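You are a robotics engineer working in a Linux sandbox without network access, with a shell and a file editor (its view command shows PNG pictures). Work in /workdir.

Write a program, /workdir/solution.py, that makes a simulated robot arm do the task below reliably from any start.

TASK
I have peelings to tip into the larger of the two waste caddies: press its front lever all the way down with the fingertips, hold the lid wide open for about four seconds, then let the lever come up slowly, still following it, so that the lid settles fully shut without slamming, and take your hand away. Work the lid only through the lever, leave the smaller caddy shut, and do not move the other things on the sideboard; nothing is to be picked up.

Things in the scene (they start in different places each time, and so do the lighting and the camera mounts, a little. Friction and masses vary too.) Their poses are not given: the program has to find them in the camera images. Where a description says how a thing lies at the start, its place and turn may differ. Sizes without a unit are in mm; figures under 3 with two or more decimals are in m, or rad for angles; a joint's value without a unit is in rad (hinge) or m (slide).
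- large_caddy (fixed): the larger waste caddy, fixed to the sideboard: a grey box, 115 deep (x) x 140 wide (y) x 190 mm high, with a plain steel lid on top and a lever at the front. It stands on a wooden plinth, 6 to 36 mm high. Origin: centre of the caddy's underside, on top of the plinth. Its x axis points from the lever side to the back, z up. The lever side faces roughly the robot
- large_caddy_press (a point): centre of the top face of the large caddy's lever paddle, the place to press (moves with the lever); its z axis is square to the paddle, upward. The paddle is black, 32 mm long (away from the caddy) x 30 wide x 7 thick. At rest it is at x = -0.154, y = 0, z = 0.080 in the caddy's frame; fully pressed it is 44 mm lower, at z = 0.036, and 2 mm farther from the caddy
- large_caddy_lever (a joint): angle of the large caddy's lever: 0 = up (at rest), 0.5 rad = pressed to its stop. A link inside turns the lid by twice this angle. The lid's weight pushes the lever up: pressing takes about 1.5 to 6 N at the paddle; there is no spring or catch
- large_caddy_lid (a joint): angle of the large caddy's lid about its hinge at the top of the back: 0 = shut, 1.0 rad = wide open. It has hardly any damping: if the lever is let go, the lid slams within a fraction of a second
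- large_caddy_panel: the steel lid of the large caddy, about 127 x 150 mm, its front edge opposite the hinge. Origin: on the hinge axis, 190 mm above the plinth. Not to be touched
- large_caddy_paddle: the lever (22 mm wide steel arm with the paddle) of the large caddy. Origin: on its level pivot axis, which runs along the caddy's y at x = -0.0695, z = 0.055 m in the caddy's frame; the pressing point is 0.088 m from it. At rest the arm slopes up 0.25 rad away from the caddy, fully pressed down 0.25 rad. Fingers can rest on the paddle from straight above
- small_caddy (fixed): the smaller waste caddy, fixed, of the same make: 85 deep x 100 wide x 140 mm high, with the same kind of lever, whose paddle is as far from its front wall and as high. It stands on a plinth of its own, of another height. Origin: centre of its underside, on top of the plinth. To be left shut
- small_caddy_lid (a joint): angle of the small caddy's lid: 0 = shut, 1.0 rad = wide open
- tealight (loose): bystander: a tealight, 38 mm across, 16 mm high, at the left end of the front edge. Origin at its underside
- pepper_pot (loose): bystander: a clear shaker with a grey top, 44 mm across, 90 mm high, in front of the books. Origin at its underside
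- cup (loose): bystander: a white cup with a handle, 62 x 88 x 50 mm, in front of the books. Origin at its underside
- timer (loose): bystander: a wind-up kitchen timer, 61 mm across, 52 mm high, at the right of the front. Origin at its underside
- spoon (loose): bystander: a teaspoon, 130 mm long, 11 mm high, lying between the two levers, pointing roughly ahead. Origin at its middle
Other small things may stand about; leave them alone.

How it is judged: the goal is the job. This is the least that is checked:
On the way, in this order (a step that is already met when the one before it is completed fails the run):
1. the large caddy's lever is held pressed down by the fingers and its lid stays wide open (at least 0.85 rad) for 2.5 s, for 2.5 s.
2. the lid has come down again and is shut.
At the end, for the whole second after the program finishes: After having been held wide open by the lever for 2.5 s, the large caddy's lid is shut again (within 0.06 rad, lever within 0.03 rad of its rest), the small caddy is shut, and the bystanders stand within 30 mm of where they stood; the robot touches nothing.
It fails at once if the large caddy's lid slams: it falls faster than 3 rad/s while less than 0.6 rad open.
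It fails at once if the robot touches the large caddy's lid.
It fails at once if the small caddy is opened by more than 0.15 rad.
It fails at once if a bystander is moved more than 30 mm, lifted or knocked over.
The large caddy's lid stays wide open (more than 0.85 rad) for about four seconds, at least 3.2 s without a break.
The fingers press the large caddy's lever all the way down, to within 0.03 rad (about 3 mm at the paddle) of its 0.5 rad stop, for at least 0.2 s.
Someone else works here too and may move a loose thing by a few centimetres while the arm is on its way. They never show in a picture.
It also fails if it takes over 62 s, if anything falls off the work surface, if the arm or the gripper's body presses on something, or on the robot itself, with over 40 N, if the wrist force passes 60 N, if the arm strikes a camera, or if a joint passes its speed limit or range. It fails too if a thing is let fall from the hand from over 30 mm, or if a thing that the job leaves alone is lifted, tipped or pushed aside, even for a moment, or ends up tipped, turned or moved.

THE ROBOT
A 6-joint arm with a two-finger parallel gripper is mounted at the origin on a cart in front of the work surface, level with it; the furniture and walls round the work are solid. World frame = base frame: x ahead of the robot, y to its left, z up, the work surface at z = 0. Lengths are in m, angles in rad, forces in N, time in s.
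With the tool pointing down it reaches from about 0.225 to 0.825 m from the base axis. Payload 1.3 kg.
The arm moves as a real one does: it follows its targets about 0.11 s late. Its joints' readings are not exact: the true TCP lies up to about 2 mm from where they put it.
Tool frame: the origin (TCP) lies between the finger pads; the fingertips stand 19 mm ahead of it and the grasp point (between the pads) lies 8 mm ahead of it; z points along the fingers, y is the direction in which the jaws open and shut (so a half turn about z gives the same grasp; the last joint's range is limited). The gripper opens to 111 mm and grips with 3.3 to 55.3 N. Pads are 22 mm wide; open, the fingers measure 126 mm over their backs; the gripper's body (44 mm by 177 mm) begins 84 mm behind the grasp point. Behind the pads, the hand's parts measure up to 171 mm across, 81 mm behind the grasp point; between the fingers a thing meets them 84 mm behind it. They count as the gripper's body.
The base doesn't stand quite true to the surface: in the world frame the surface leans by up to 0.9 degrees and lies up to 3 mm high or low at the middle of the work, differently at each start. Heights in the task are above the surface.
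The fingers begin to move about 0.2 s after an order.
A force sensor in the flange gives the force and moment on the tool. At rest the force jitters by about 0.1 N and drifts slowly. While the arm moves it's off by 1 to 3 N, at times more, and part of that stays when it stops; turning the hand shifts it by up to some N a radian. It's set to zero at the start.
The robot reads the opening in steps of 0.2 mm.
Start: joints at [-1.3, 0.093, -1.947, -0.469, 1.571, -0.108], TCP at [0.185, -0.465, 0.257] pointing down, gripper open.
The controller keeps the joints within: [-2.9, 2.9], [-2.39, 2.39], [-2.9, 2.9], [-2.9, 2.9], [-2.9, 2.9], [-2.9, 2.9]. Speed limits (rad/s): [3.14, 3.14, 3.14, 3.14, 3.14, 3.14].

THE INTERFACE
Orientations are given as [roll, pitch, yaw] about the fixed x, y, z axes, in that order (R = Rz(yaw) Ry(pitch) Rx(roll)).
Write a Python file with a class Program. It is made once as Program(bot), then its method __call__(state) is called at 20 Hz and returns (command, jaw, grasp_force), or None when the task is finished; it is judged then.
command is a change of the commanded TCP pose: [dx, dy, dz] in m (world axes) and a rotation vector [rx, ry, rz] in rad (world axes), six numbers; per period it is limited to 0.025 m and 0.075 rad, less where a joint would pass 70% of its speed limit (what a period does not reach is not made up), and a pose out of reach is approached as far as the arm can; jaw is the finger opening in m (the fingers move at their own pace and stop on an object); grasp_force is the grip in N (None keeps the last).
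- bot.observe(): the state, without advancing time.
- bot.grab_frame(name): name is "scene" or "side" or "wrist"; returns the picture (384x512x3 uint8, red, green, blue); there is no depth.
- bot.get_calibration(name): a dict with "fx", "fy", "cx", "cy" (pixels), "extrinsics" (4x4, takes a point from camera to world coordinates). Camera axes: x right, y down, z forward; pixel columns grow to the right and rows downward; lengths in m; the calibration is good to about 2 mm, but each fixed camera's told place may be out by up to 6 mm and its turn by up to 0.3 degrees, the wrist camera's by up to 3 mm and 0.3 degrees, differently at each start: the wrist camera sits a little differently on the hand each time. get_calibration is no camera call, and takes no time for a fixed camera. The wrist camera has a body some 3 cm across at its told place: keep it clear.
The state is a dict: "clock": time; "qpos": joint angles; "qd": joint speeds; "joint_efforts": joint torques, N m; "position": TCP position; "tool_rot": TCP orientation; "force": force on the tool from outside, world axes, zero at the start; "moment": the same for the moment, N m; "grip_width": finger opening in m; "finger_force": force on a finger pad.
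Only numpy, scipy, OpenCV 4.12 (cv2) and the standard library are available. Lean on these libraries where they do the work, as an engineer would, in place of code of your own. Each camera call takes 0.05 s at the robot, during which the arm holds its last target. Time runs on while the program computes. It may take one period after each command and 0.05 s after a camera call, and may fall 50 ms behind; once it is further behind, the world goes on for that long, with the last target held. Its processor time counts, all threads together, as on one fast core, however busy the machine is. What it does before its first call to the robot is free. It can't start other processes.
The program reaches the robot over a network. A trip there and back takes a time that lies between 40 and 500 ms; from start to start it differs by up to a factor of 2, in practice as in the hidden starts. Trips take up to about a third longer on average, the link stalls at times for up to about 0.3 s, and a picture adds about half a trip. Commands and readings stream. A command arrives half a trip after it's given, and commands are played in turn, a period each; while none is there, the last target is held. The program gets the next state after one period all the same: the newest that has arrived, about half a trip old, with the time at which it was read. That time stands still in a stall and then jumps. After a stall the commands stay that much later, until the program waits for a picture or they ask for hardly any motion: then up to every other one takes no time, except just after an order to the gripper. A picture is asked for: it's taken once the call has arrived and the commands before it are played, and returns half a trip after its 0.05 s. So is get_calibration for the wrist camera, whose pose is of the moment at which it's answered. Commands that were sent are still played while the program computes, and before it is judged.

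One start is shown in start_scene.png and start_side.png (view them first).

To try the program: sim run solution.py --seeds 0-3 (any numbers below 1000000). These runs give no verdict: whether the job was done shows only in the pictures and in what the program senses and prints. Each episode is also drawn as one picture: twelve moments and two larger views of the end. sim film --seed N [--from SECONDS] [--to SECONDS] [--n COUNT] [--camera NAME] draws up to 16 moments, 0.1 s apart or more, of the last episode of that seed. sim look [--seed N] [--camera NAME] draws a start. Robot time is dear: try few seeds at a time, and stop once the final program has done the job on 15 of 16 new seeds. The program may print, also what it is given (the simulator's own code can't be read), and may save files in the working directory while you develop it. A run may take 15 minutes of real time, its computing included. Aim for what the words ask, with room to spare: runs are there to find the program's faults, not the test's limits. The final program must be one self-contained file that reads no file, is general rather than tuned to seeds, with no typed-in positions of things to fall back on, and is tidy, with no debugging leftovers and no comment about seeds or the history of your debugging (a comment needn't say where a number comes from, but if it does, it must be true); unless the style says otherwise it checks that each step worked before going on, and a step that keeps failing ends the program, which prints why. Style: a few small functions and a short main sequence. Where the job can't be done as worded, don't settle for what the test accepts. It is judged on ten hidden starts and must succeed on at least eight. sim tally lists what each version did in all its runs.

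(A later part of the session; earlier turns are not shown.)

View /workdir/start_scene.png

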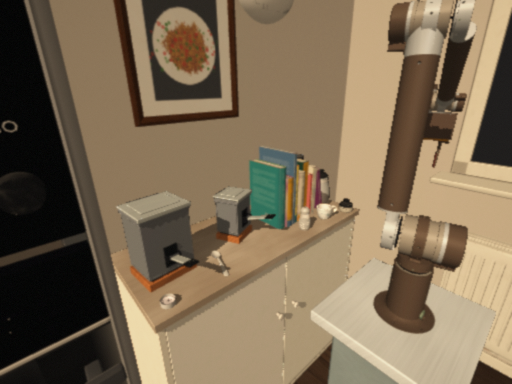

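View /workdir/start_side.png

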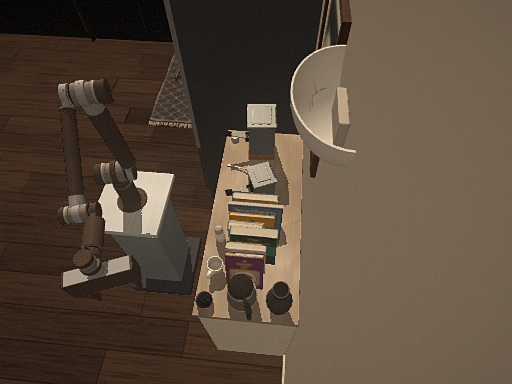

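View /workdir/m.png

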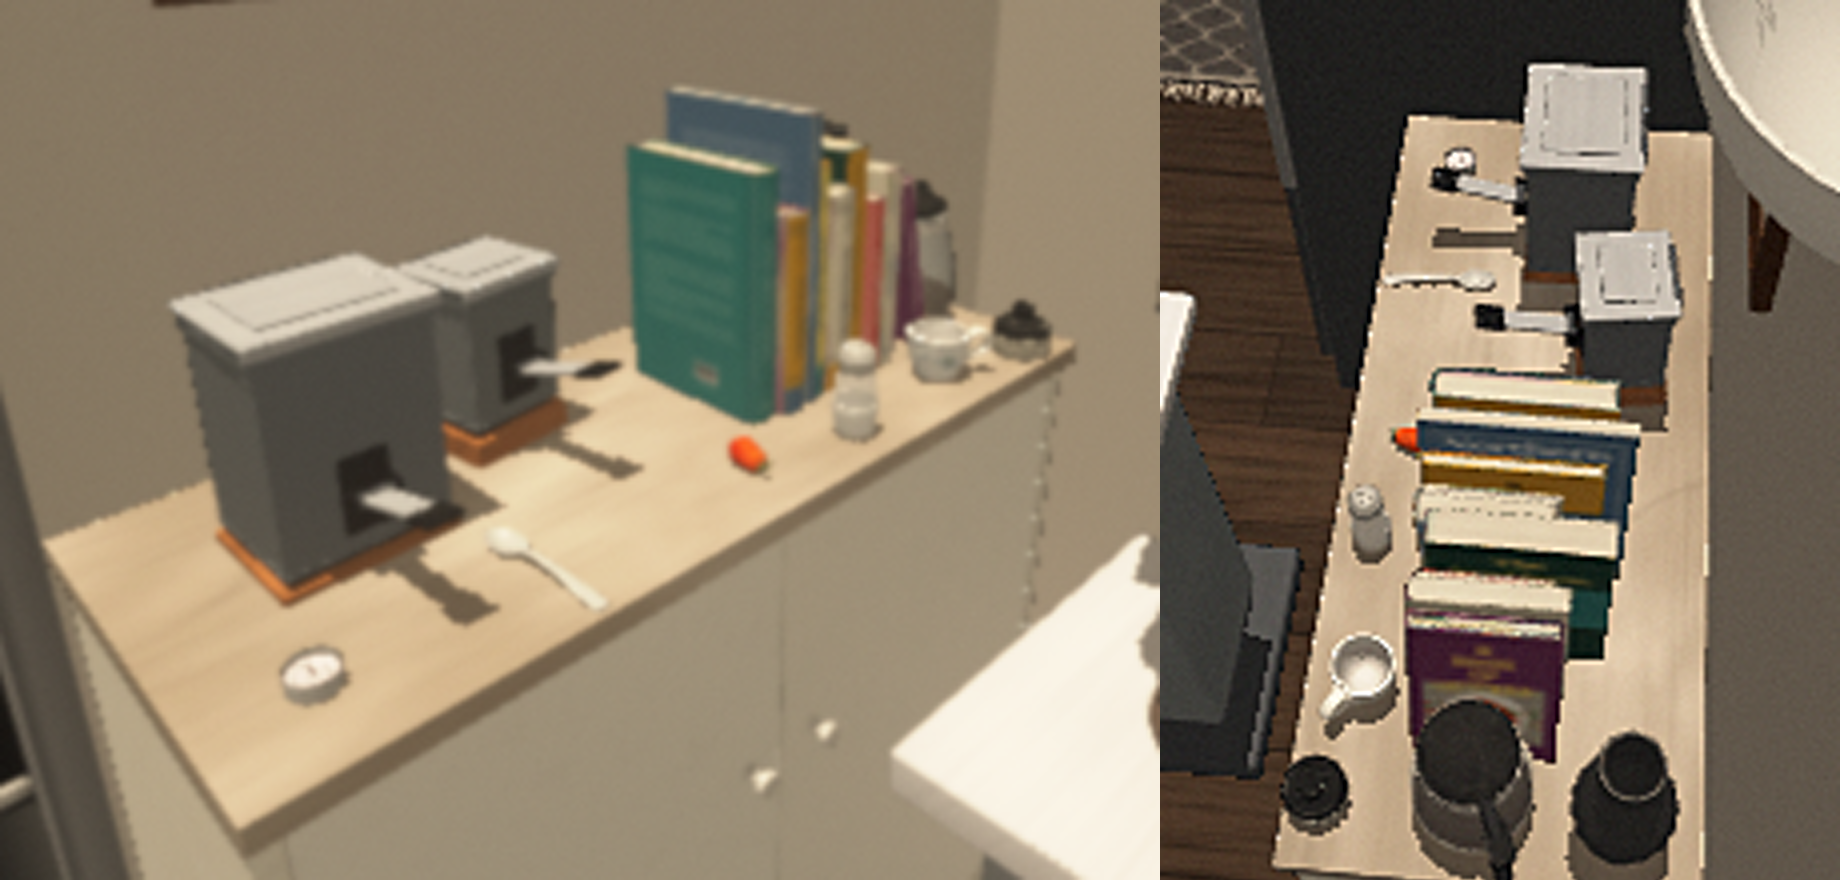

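```bash
cd /workdir; cat > dev/tri.py <<'E'
import numpy as np
np.set_printoptions(precision=3,suppress=True)
A=(270.024,255.38,190.5,np.array([[-0.6789,-0.245,0.6922,-0.133],[-0.7336,0.2669,-0.625,0.5724],[-0.0316,-0.9321,-0.3609,0.4853]]))
B=(336.418,256.65,191.45,np.array([[0.9955,0.07,-0.0633,0.6094],[0.0934,-0.8284,0.5524,-0.7288],[-0.0137,-0.5558,-0.8312,1.2381]]))
def ray(C,u,v):
    d=C[3][:,:3]@[(u-C[1])/C[0],(v-C[2])/C[0],1];return C[3][:,3],d/np.linalg.norm(d)
a=lambda x,y:ray(A,90+x/4-.375,120+y/4-.375)
b=lambda x,y:ray(B,170+(x-1160)/4-.375,100+y/4-.375)
def z(r,h=0): return r[0]+r[1]*(h-r[0][2])/r[1][2]
def tri(*rs):
    M=sum(np.eye(3)-np.outer(d,d) for o,d in rs);v=sum((np.eye(3)-np.outer(d,d))@o for o,d in rs);return np.linalg.solve(M,v)
print('corners',z(a(240,830)),z(a(45,542)),z(a(1075,345)),z(b(1408,116)),z(b(1712,133)),z(b(1274,862)))
print('paddleL',tri(a(438,515),b(1445,180)),'S',tri(a(597,370),b(1490,317)))
print('lid',tri(a(243,350),b(1528,66)),tri(a(172,303),b(1647,68)),tri(a(355,255),b(1643,168)),tri(a(440,290),b(1522,163)))
print('green book',tri(a(775,168),b(1436,372)),tri(a(630,147),b(1618,382)),z(a(752,422)),z(a(638,375)))
print('blue',tri(a(818,110),b(1418,410)),tri(a(668,92),b(1638,428)))
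E
python3 dev/tri.py
```

```text
corners [0.361 0.452 0.   ] [0.743 0.451 0.   ] [ 0.345 -0.441  0.   ] [0.353 0.465 0.   ] [0.736 0.466 0.   ] [ 0.357 -0.451  0.   ]
paddleL [0.426 0.278 0.091] S [0.497 0.083 0.105]
lid [0.515 0.35  0.206] [0.642 0.352 0.206] [0.643 0.209 0.204] [0.519 0.206 0.206]
green book [ 0.464 -0.087  0.247] [ 0.629 -0.076  0.239] [ 0.475 -0.082  0.   ] [ 0.626 -0.075  0.   ]
blue [ 0.463 -0.147  0.285] [ 0.648 -0.145  0.278]
```

```bash
cd /workdir; cat > dev/probe1.py <<'E'
import numpy as np, pickle, time
from scipy.spatial.transform import Rotation as Rot
np.set_printoptions(precision=4,suppress=True)
def hand(yaw,tilt): return Rot.from_euler('z',yaw)*Rot.from_euler('y',-tilt)*Rot.from_euler('x',np.pi)
class Program:
    def __init__(s,bot):
        s.bot=bot; s.g=s.main(); s.views=[]
    def __call__(s,st):
        s.st=st
        c=next(s.g,None)
        return None if c is None else (c,0.0,20)
    def shot(s,n):
        im=s.bot.grab_frame(n); s.views.append((n,im,s.bot.get_calibration(n),s.bot.observe()))
    def move(s,p,R,T):
        d=np.r_[p-s.st['position'],(R*Rot.from_euler('xyz',s.st['tool_rot']).inv()).as_rotvec()]
        t=np.linspace(0,1,int(T*20)+1)
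        for k in np.diff(t*t*(3-2*t)): yield d*k
        for _ in range(12): yield np.zeros(6)
        print(s.st['clock'],s.st['position']-p,(R*Rot.from_euler('xyz',s.st['tool_rot']).inv()).as_rotvec(),s.st['qpos'],s.st['force'])
    def main(s):
        s.shot('scene');s.shot('side')
        yield from s.move(np.array([.48,.21,.48]),hand(0,.35),4)
        s.shot('wrist')
        yield from s.move(np.array([.42,.21,.36]),hand(0,.35),1.5)
        s.shot('wrist')
        pickle.dump(s.views,open(f'/workdir/data/p_{time.time_ns()}.pkl','wb'))
E
sim run dev/probe1.py --seeds 1-3; ls data pics
```

```text
seed 1: ran (8.87 s)
  peaks (forces smoothed over 0.04 s; joint_speed as a share of its limit): {'wrist_N': 0.9, 'joint_speed': 0.26}
  printed:
    4.9083 [ 0.0037 -0.0011  0.0018] [-0.003   0.0111 -0.0053] [ 0.3513 -0.0695 -1.6263 -0.3283  1.4534  0.3262] [-0.0921  4.9081  1.2753]
    7.2667 [-0.      0.0001  0.    ] [ 0.0002 -0.     -0.0002] [ 0.4089 -0.1582 -2.0589 -0.653   1.434   0.3863] [0.5656 5.2184 1.5872]
seed 2: ran (9.1 s)
  peaks (forces smoothed over 0.04 s; joint_speed as a share of its limit): {'wrist_N': 1.81, 'joint_speed': 0.26}
  printed:
    4.9833 [-0.0018 -0.0049  0.0102] [0.0056 0.0274 0.0068] [ 0.3551 -0.0881 -1.6267 -0.3212  1.4351  0.3367] [-0.4572  1.7159 -0.2924]
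    7.4167 [-0.      0.0001  0.    ] [ 0.0002 -0.0001 -0.0002] [ 0.4089 -0.1582 -2.0589 -0.653   1.434   0.3863] [-0.4698  1.9189  0.041 ]
seed 3: ran (8.76 s)
  peaks (forces smoothed over 0.04 s; joint_speed as a share of its limit): {'wrist_N': 1.77, 'joint_speed': 0.26}
  printed:
    4.875 [-0.0018 -0.005   0.0103] [0.0059 0.0275 0.0069] [ 0.3552 -0.0882 -1.6267 -0.321   1.4347  0.3368] [-1.7587  0.1803 -0.9722]
    7.2 [-0.      0.0001 -0.    ] [ 0.0001 -0.0001 -0.0002] [ 0.4089 -0.1582 -2.0589 -0.653   1.4341  0.3863] [-1.5085  0.1645 -0.8088]
seed 1 drawn, picture: /workdir/pics/film_4_1.png
seed 2 drawn, picture: /workdir/pics/film_4_2.png
seed 3 drawn, picture: /workdir/pics/film_4_3.png
3 run
data:
p_1799219061412695859.pkl
p_1799219061424124888.pkl
p_1799219062172722164.pkl

pics:
film_4_1.png
film_4_2.png
film_4_3.png
look_1.png
look_10.png
look_11.png
look_12.png
look_13.png
look_2.png
look_3.png
look_4.png
look_5.png
look_6.png
look_7.png
look_8.png
look_9.png
```

```bash
cd /workdir; python3 -c "
import cv2,numpy as np,pickle,glob
rows=[]
for f in sorted(glob.glob('data/p_*')):
    V=pickle.load(open(f,'rb'))
    for v in V[:2]: print(v[3]['position'],v[3]['tool_rot'],v[2]['extrinsics'][:3,3])
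    rows.append(np.hstack([cv2.resize(v[1][...,::-1],None,fx=1.5,fy=1.5,interpolation=cv2.INTER_CUBIC) for v in V[2:]]))
cv2.imwrite('m.png',np.vstack(rows))"
```

View /workdir/m.png

View /workdir/pics/film_4_3.png

```text
[ 0.18704427 -0.46003206  0.24807626] [-3.13328386  0.02489833 -1.18765608] [-0.13907219  0.57106613  0.48979405]
[ 0.18668037 -0.45892184  0.24606166] [-3.13257747  0.03083183 -1.18776258] [ 0.62840528 -0.73154724  1.25182428]
[ 0.18121557 -0.46362795  0.25586062] [ 3.13694551  0.01056875 -1.19628875] [-0.11093638  0.59522489  0.48780641]
[ 0.18121784 -0.46367598  0.25592294] [ 3.13691611  0.01046311 -1.19630535] [ 0.64235412 -0.71238503  1.26394544]
[ 0.18668445 -0.45911871  0.24636044] [-3.13284624  0.02993223 -1.1877687 ] [-0.13545049  0.58572492  0.48069198]
[ 0.18676215 -0.45930264  0.24668105] [-3.13289789  0.02896144 -1.18777645] [ 0.58999936 -0.7263502   1.25188719]
```

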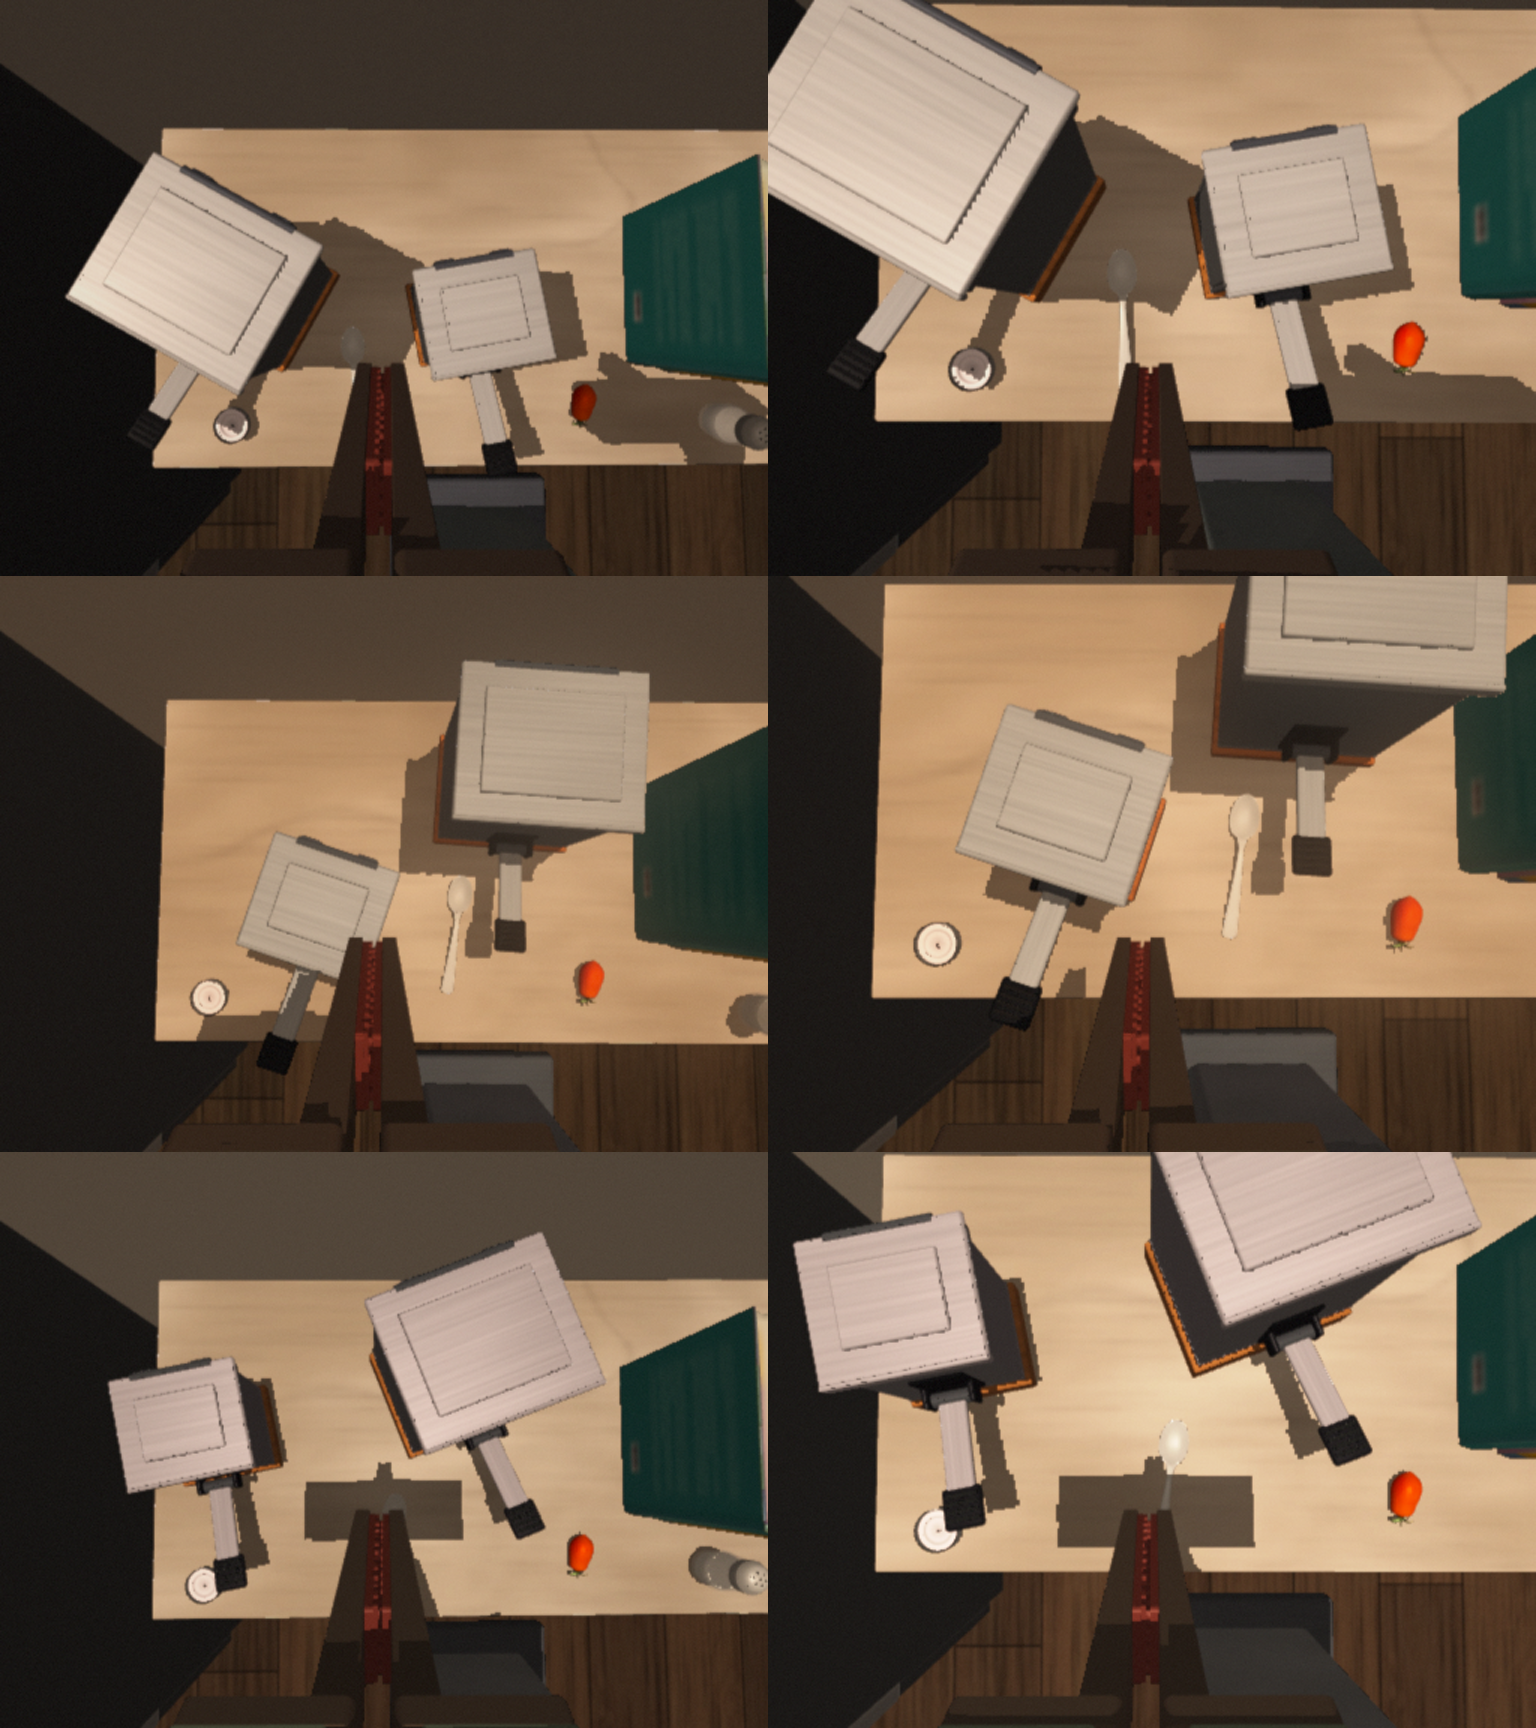

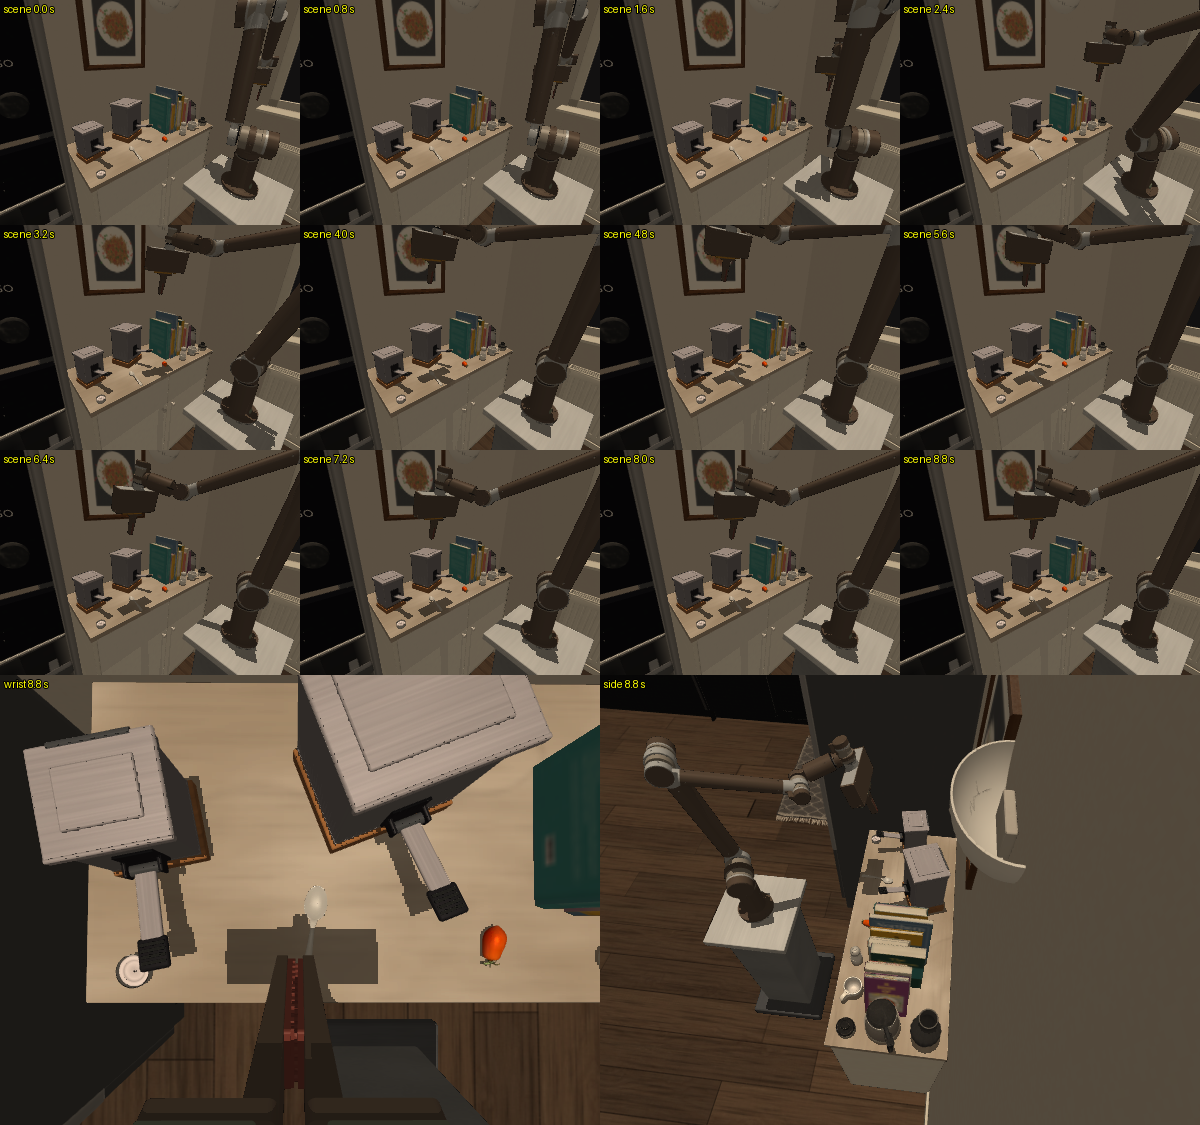

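```bash
cd /workdir; mkdir -p looks; time for s in $(seq 100 159); do f=$(sim look --seed $s --camera side | awk '{print $2}'); mv $f looks/side_$s.png; done; python3 -c "
import cv2,numpy as np
ims=[cv2.resize(cv2.imread(f'looks/side_{i}.png')[95:235,195:325],None,fx=1.5,fy=1.5,interpolation=cv2.INTER_CUBIC) for i in range(100,160)]
cv2.imwrite('m.png',np.vstack([np.hstack(ims[i:i+10]) for i in range(0,60,10)]))"
```

View /workdir/m.png

```text

real	7m7.631s
user	0m4.021s
sys	0m1.740s
```

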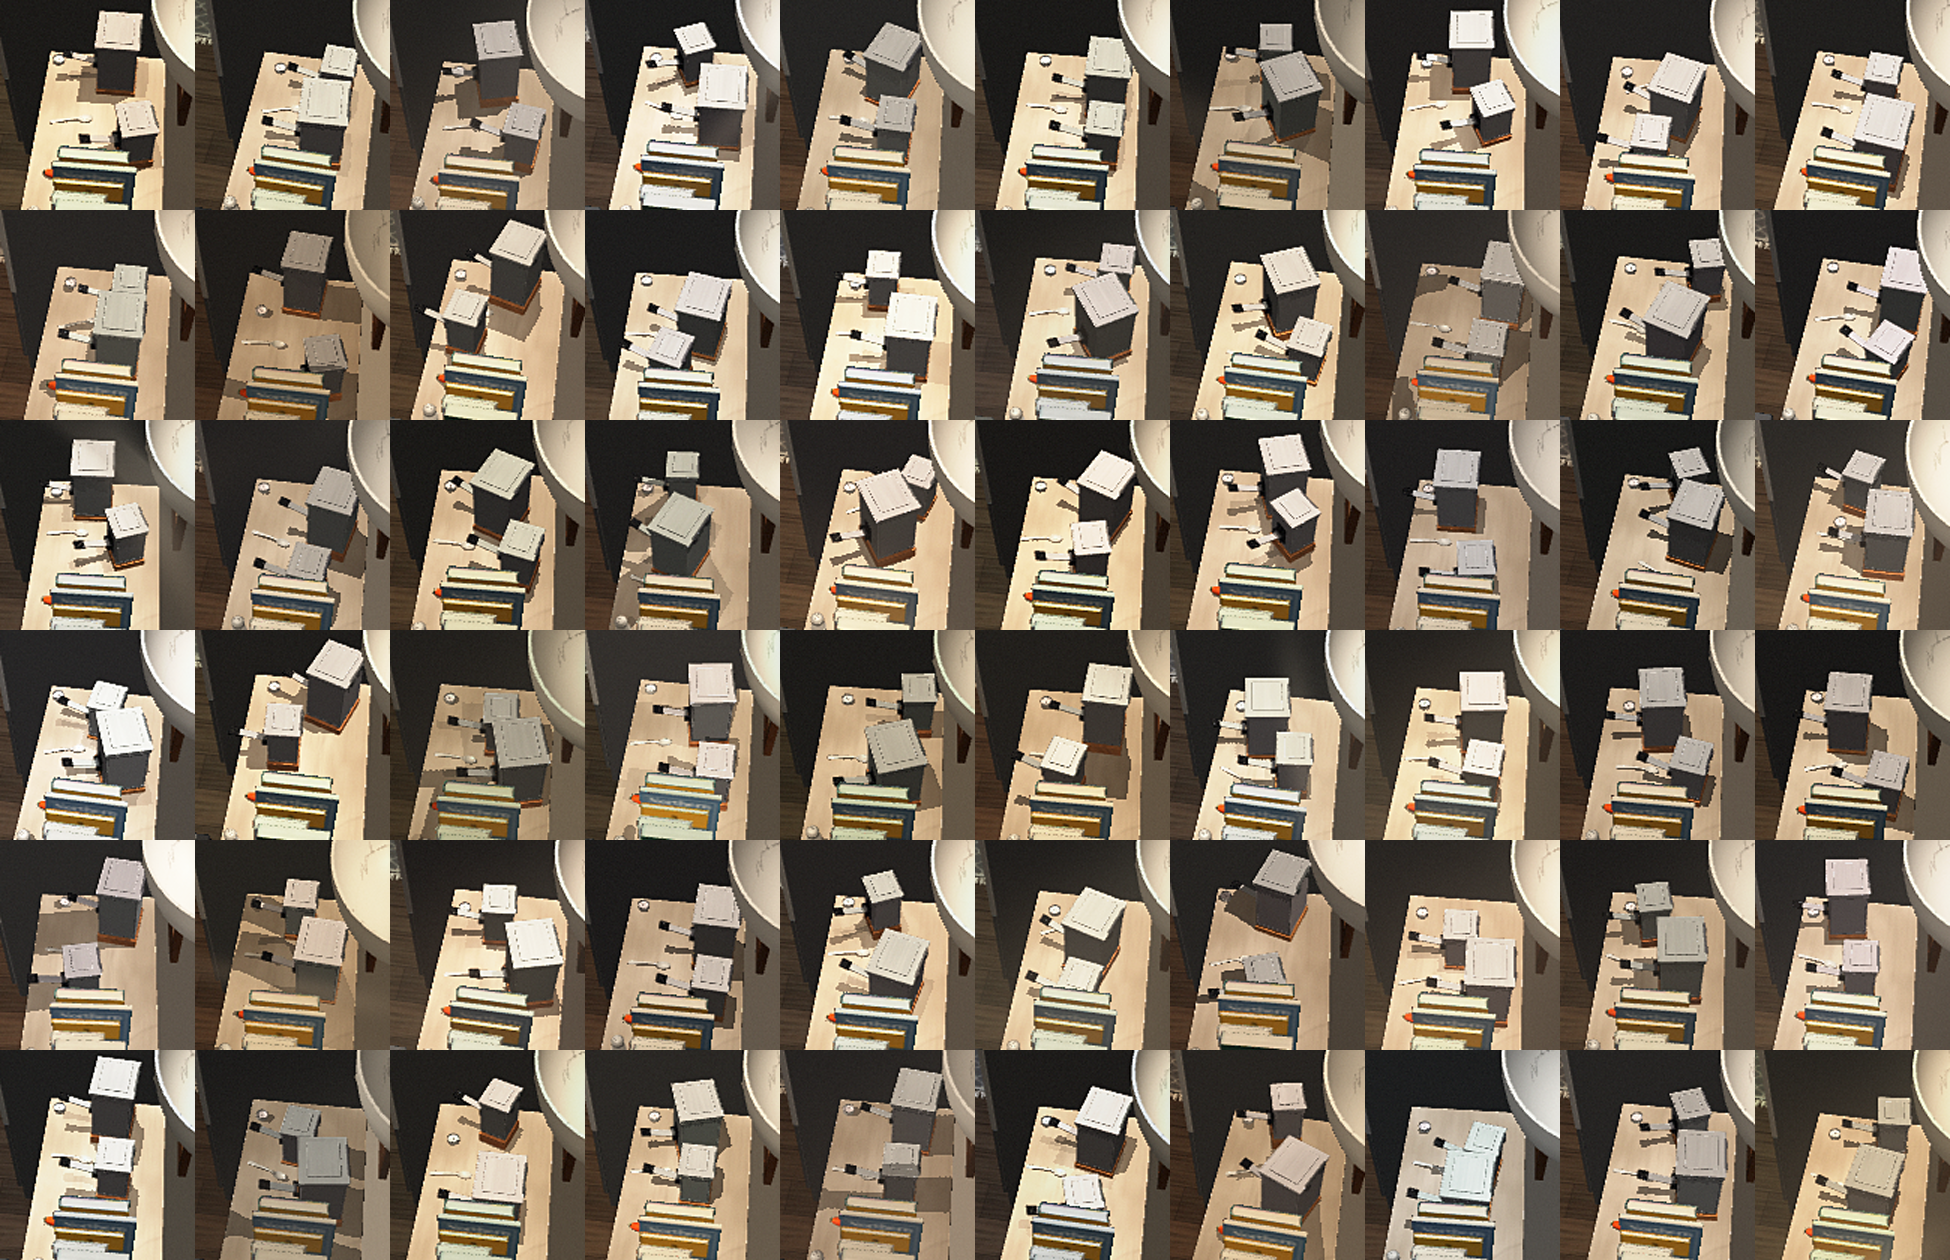

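```bash
cd /workdir; cat > dev/fit0.py <<'E'
import numpy as np,pickle,glob,cv2
from scipy.optimize import least_squares
np.set_printoptions(precision=4,suppress=True)
D=[pickle.load(open(f,'rb')) for f in sorted(glob.glob('data/p_*'))]
def ray(c,u,v):
    E=c['extrinsics'];d=E[:3,:3]@[(u-c['cx'])/c['fx'],(v-c['cy'])/c['fy'],1];return E[:3,3],d
def hit(r,ax,val): return r[0]+r[1]*(val-r[0][ax])/r[1][ax]
for k,(u,v) in enumerate([(0,65),(0,632-576),(0,1222-1152)]):
    print('fridge',hit(ray(D[k][2][2],u/1.5,v/1.5),0,0.745), [v[2]['fx'] for v in D[k]])
print('fridge floor', ray(D[0][2][2],250/1.5,470/1.5))
for k,(u,v) in enumerate([(243,350)]): pass
print(hit(ray(D[2][2][2],622/1.5,(1512-1152)/1.5),2,0),hit(ray(D[2][2][2],620/1.5,(1368-1152)/1.5),2,0))
cv2.imwrite('m.png',np.hstack([cv2.resize(D[2][3][1][:260,230:,::-1],None,fx=4,fy=4,interpolation=cv2.INTER_CUBIC),cv2.resize(D[0][0][1][150:323,90:250,::-1],(960,1040),interpolation=cv2.INTER_CUBIC)]))
E
python3 dev/fit0.py
```

View /workdir/m.png

```text
fridge [0.745  0.5484 0.1457] [270.02432111224863, 336.4178687164784, 387.2109989800955, 387.2109989800955]
fridge [0.745  0.5527 0.1449] [270.02432111224863, 336.4178687164784, 387.2109989800955, 387.2109989800955]
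fridge [0.745  0.5544 0.136 ] [270.02432111224863, 336.4178687164784, 387.2109989800955, 387.2109989800955]
fridge floor (array([0.5032, 0.205 , 0.6572]), array([-0.2384,  0.2266, -1.023 ]))
[ 0.4679 -0.067   0.    ] [ 0.6322 -0.071   0.    ]
```

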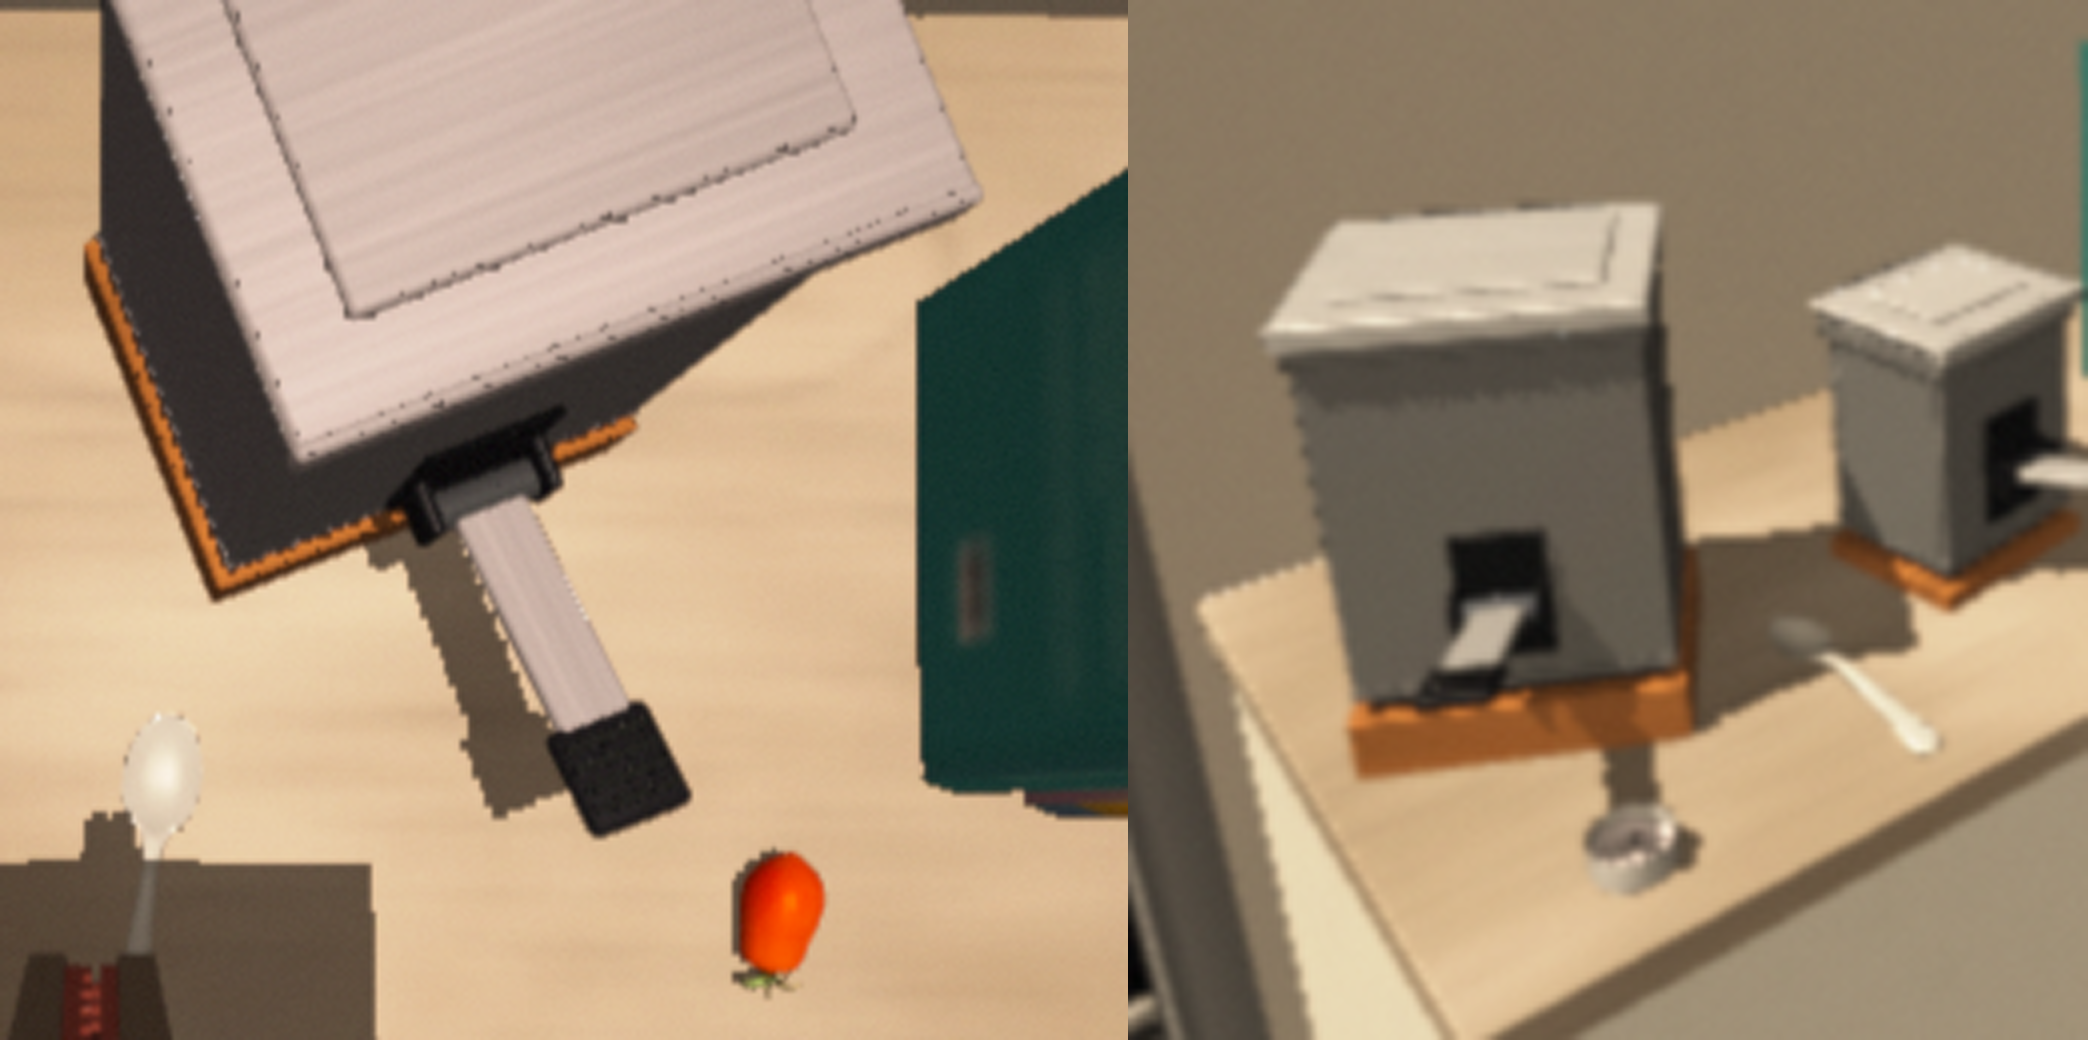

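```bash
cd /workdir; cat > solution.py <<'E'
"""Open the larger waste caddy by its lever, hold it open, and let it shut gently."""
import itertools
from dataclasses import dataclass

import cv2
import numpy as np
from scipy.ndimage import map_coordinates
from scipy.optimize import least_squares
from scipy.spatial.transform import Rotation

PERIOD = 0.05

# The caddies (m, rad). A caddy's pose is (x, y, plinth height, yaw).
PLINTH_HEIGHTS = (0.011, 0.021, 0.031)
MAX_YAW = 0.9
LID_THICKNESS = 0.006
LEVER_TRAVEL = 0.5
LEVER_SLOPE = 0.25
PADDLE_REACH, PADDLE_RISE = 0.088, 0.0035       # the paddle's top, in the lever's frame


@dataclass(frozen=True)
class Caddy:
    depth: float
    width: float
    height: float

    def lid_corners(self, angle=0.0):
        """Corners of the lid's top in the caddy's frame, the two at the front first."""
        front, back, side = -self.depth - 0.007, 0.005, self.width / 2 + 0.005
        corners = [(x, y, LID_THICKNESS) for x, y in
                   ((front, side), (front, -side), (back, -side), (back, side))]
        return Rotation.from_euler("y", angle).apply(corners) + (self.depth / 2, 0, self.height)

    def on_lever(self, points, angle=0.0):
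        """Points of the lever (x towards the caddy, from the pivot) in the caddy's frame."""
        pivot = (-self.depth / 2 - 0.012, 0, 0.055)
        return Rotation.from_euler("y", LEVER_SLOPE - angle).apply(points) + pivot

    def lid_edges(self, angle=0.0):
        corners = self.lid_corners(angle)
        return np.stack([corners, np.roll(corners, -1, axis=0)], axis=1)

    def lever_edges(self):
        near, far, top = -PADDLE_REACH + 0.016, -PADDLE_REACH - 0.016, PADDLE_RISE
        ends = [(near, 0.011, top), (near, -0.011, top), (far, 0.015, top), (far, -0.015, top)]
        for side in (1, -1):
            ends += [(near, side * 0.015, top), (far, side * 0.015, top),
                     (near, side * 0.011, 0.002), (-0.025, side * 0.011, 0.002)]
        return self.on_lever(ends).reshape(-1, 2, 3)

    def edges(self):
        return np.concatenate([self.lid_edges(), self.lever_edges()])


LARGE = Caddy(0.115, 0.140, 0.190)
SMALL = Caddy(0.085, 0.100, 0.140)


def to_world(pose, points):
    turn = Rotation.from_euler("z", pose[3]).as_matrix()
    return np.asarray(points) @ turn.T + pose[:3]


def to_caddy(pose, points):
    return (np.asarray(points) - pose[:3]) @ Rotation.from_euler("z", pose[3]).as_matrix()


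# ---------------------------------------------------------------- seeing

EDGE_CONTRAST = 6.0     # colour change per pixel that counts as an edge


class View:
    """One picture with its calibration."""

    def __init__(self, picture, calibration):
        c = calibration
        self.picture = cv2.GaussianBlur(picture.astype(np.float32), (0, 0), 0.7)
        lens = np.array([[c["fx"], 0, c["cx"]], [0, c["fy"], c["cy"]], [0, 0, 1]])
        self.matrix = lens @ np.linalg.inv(c["extrinsics"])[:3]
        self.place = np.asarray(c["extrinsics"])[:3, 3]

    def project(self, points):
        p = points @ self.matrix[:, :3].T + self.matrix[:, 3]
        return p[..., :2] / p[..., 2:]

    def find_edges(self, segments, reach):
        """Look for the strongest edge within reach pixels across each of 16 points of each
        world segment. Returns its pixel, the direction across, and whether there is one."""
        pixels = self.project(points_along(segments))
        along = pixels[:, -1:] - pixels[:, :1]
        across = along[..., ::-1] * (1, -1) / np.linalg.norm(along, axis=-1, keepdims=True)
        shifts = np.arange(-reach - 1, reach + 1.01, 0.25)
        spots = pixels[:, :, None] + shifts[:, None] * across[:, :, None]
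        colours = np.stack([map_coordinates(self.picture[..., c], [spots[..., 1], spots[..., 0]],
                                            order=1, mode="nearest") for c in range(3)], axis=-1)
        contrast = np.linalg.norm(colours[:, :, 8:] - colours[:, :, :-8], axis=-1) / 2
        best = contrast.argmax(axis=-1)
        found = (contrast.max(axis=-1) > EDGE_CONTRAST) & (best > 0) & (best < contrast.shape[-1] - 1)
        return pixels + shifts[best + 4, None] * across, across, found

    def support(self, segments, reach=2.0):
        """For each world segment, the share of it that lies on an edge of the picture."""
        return self.find_edges(segments, reach)[2].mean(axis=1)


def points_along(segments):
    share = np.linspace(0.1, 0.9, 16)[:, None]
    return segments[:, :1] * (1 - share) + segments[:, 1:] * share


def lid_candidates(view, caddy):
    """Poses at which the lid's rectangle matches edges of a view from above, best first."""
    cell, half = 0.0025, 140
    corners = caddy.lid_corners()
    front, back = np.round(corners[[0, 2], 0] / cell).astype(int)
    side = round(corners[0, 1] / cell)
    candidates = []
    for plinth, yaw in itertools.product(PLINTH_HEIGHTS, np.arange(-MAX_YAW, MAX_YAW, 0.05)):
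        middle = np.array([*view.place[:2], plinth, yaw])
        origin, ex, ey = to_world(middle, np.array([(0, 0, 0), (cell, 0, 0), (0, cell, 0)])
                                  + (-half * cell, -half * cell, corners[0, 2]))
        grid = np.vstack([np.column_stack([ex - origin, ey - origin, origin]), (0, 0, 1)])
        plan = cv2.warpPerspective(view.picture, view.matrix @ grid, (2 * half, 2 * half),
                                   flags=cv2.INTER_LINEAR | cv2.WARP_INVERSE_MAP,
                                   borderMode=cv2.BORDER_REPLICATE)
        gx, gy = (cv2.transform(cv2.Sobel(plan, -1, *d, scale=1 / 8) ** 2, np.ones((1, 3)))
                  for d in ((1, 0), (0, 1)))
        total = gx + gy + EDGE_CONTRAST ** 2
        ends, sides = cv2.blur(gx / total, (1, 2 * side)), cv2.blur(gy / total, (back - front, 1))
        score = (np.roll(ends, -front, 1) * np.roll(ends, -back, 1)
                 * np.roll(sides, side, 0) * np.roll(sides, -side, 0))
        _, best, _, (col, row) = cv2.minMaxLoc(score)
        place = to_world(middle, ((col - half) * cell, (row - half) * cell, 0))
        candidates.append((best, np.array([*place, yaw])))
    return [pose for _, pose in sorted(candidates, key=lambda c: -c[0])]


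def refine(view, caddy, pose, reaches=(6, 4, 2.5)):
    """Fit the caddy's lid and lever edges to the picture, starting from pose."""
    edges = caddy.edges()
    points = points_along(edges)
    for reach in reaches:
        pixels, across, found = view.find_edges(to_world(pose, edges), reach)

        def misfit(p):
            return ((view.project(to_world(p, points)) - pixels) * across).sum(axis=-1)[found]

        if found.sum() >= 16:
            pose = least_squares(misfit, pose, loss="cauchy", x_scale=(1, 1, 3, 10), max_nfev=15).x
    return pose


def agreement(view, caddy, pose):
    """How well the picture shows both the lid and the lever at this pose, from 0 to 1."""
    return min(view.support(to_world(pose, edges)).mean()
               for edges in (caddy.lid_edges(), caddy.lever_edges()))


def find_caddy(view, caddy):
    poses = [refine(view, caddy, pose) for pose in lid_candidates(view, caddy)[:6]]
    return max(poses, key=lambda pose: agreement(view, caddy, pose))
E
cat > dev/t1.py <<'E'
import sys; sys.path.insert(0,'/workdir')
from solution import *
import solution as S, pickle,glob,time
cv2.setNumThreads(1)
np.set_printoptions(precision=4,suppress=True)
def draw(v,items,f=2):
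    im=cv2.resize(v.picture.clip(0,255).astype(np.uint8)[...,::-1],None,fx=f,fy=f,interpolation=cv2.INTER_CUBIC)
    for e in items:
        for a,b in ((v.project(e)+.5)*f-.5)*16: cv2.line(im,tuple(a.astype(int)),tuple(b.astype(int)),(0,255,0),1,cv2.LINE_AA,4)
    return im
if __name__=='__main__':
  rows=[]
  for f in sorted(glob.glob('data/p_*')):
    V=[View(v[1],v[2]) for v in pickle.load(open(f,'rb'))]
    t=time.time();P=[find_caddy(V[2],c) for c in (LARGE,SMALL)];print(time.time()-t)
    for c,p in zip((LARGE,SMALL),P):
        q=refine(V[3],c,p)
        print(p,agreement(V[2],c,p),q,agreement(V[3],c,q), to_world(p,c.on_lever([-.088,0,.0035])))
    rows.append(np.hstack([draw(v,[to_world(p,c.edges()) for c,p in zip((LARGE,SMALL),P)],1.3) for v in (V[0],V[2],V[3])]))
  cv2.imwrite('m.png',np.vstack(rows))
E
python3 dev/t1.py
```

View /workdir/m.png

```text
2.2326557636260986
[ 0.5478  0.3469  0.0218 -0.5198] 0.6041666666666666 [ 0.5495  0.3471  0.0225 -0.5158] 0.6458333333333334 [0.4142 0.4234 0.102 ]
[0.5149 0.1153 0.0052 0.1738] 0.8854166666666666 [0.5174 0.1144 0.001  0.1751] 0.9583333333333334 [0.3781 0.0913 0.0854]
1.632045030593872
[ 0.6289  0.0781  0.0021 -0.0607] 0.734375 [ 0.63    0.0781  0.001  -0.056 ] 0.53125 [0.4753 0.0874 0.0823]
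[ 0.5033  0.258   0.0404 -0.3431] 0.71875 [ 0.5024  0.2581  0.036  -0.3417] 0.625 [0.3725 0.3047 0.1206]
1.5037403106689453
[0.611  0.1234 0.0183 0.3714] 0.9375 [0.6123 0.124  0.0217 0.3699] 0.546875 [0.4676 0.0676 0.0985]
[0.554  0.3774 0.0114 0.1985] 0.953125 [0.5553 0.3763 0.0133 0.1959] 0.9270833333333334 [0.4178 0.35   0.0915]
```

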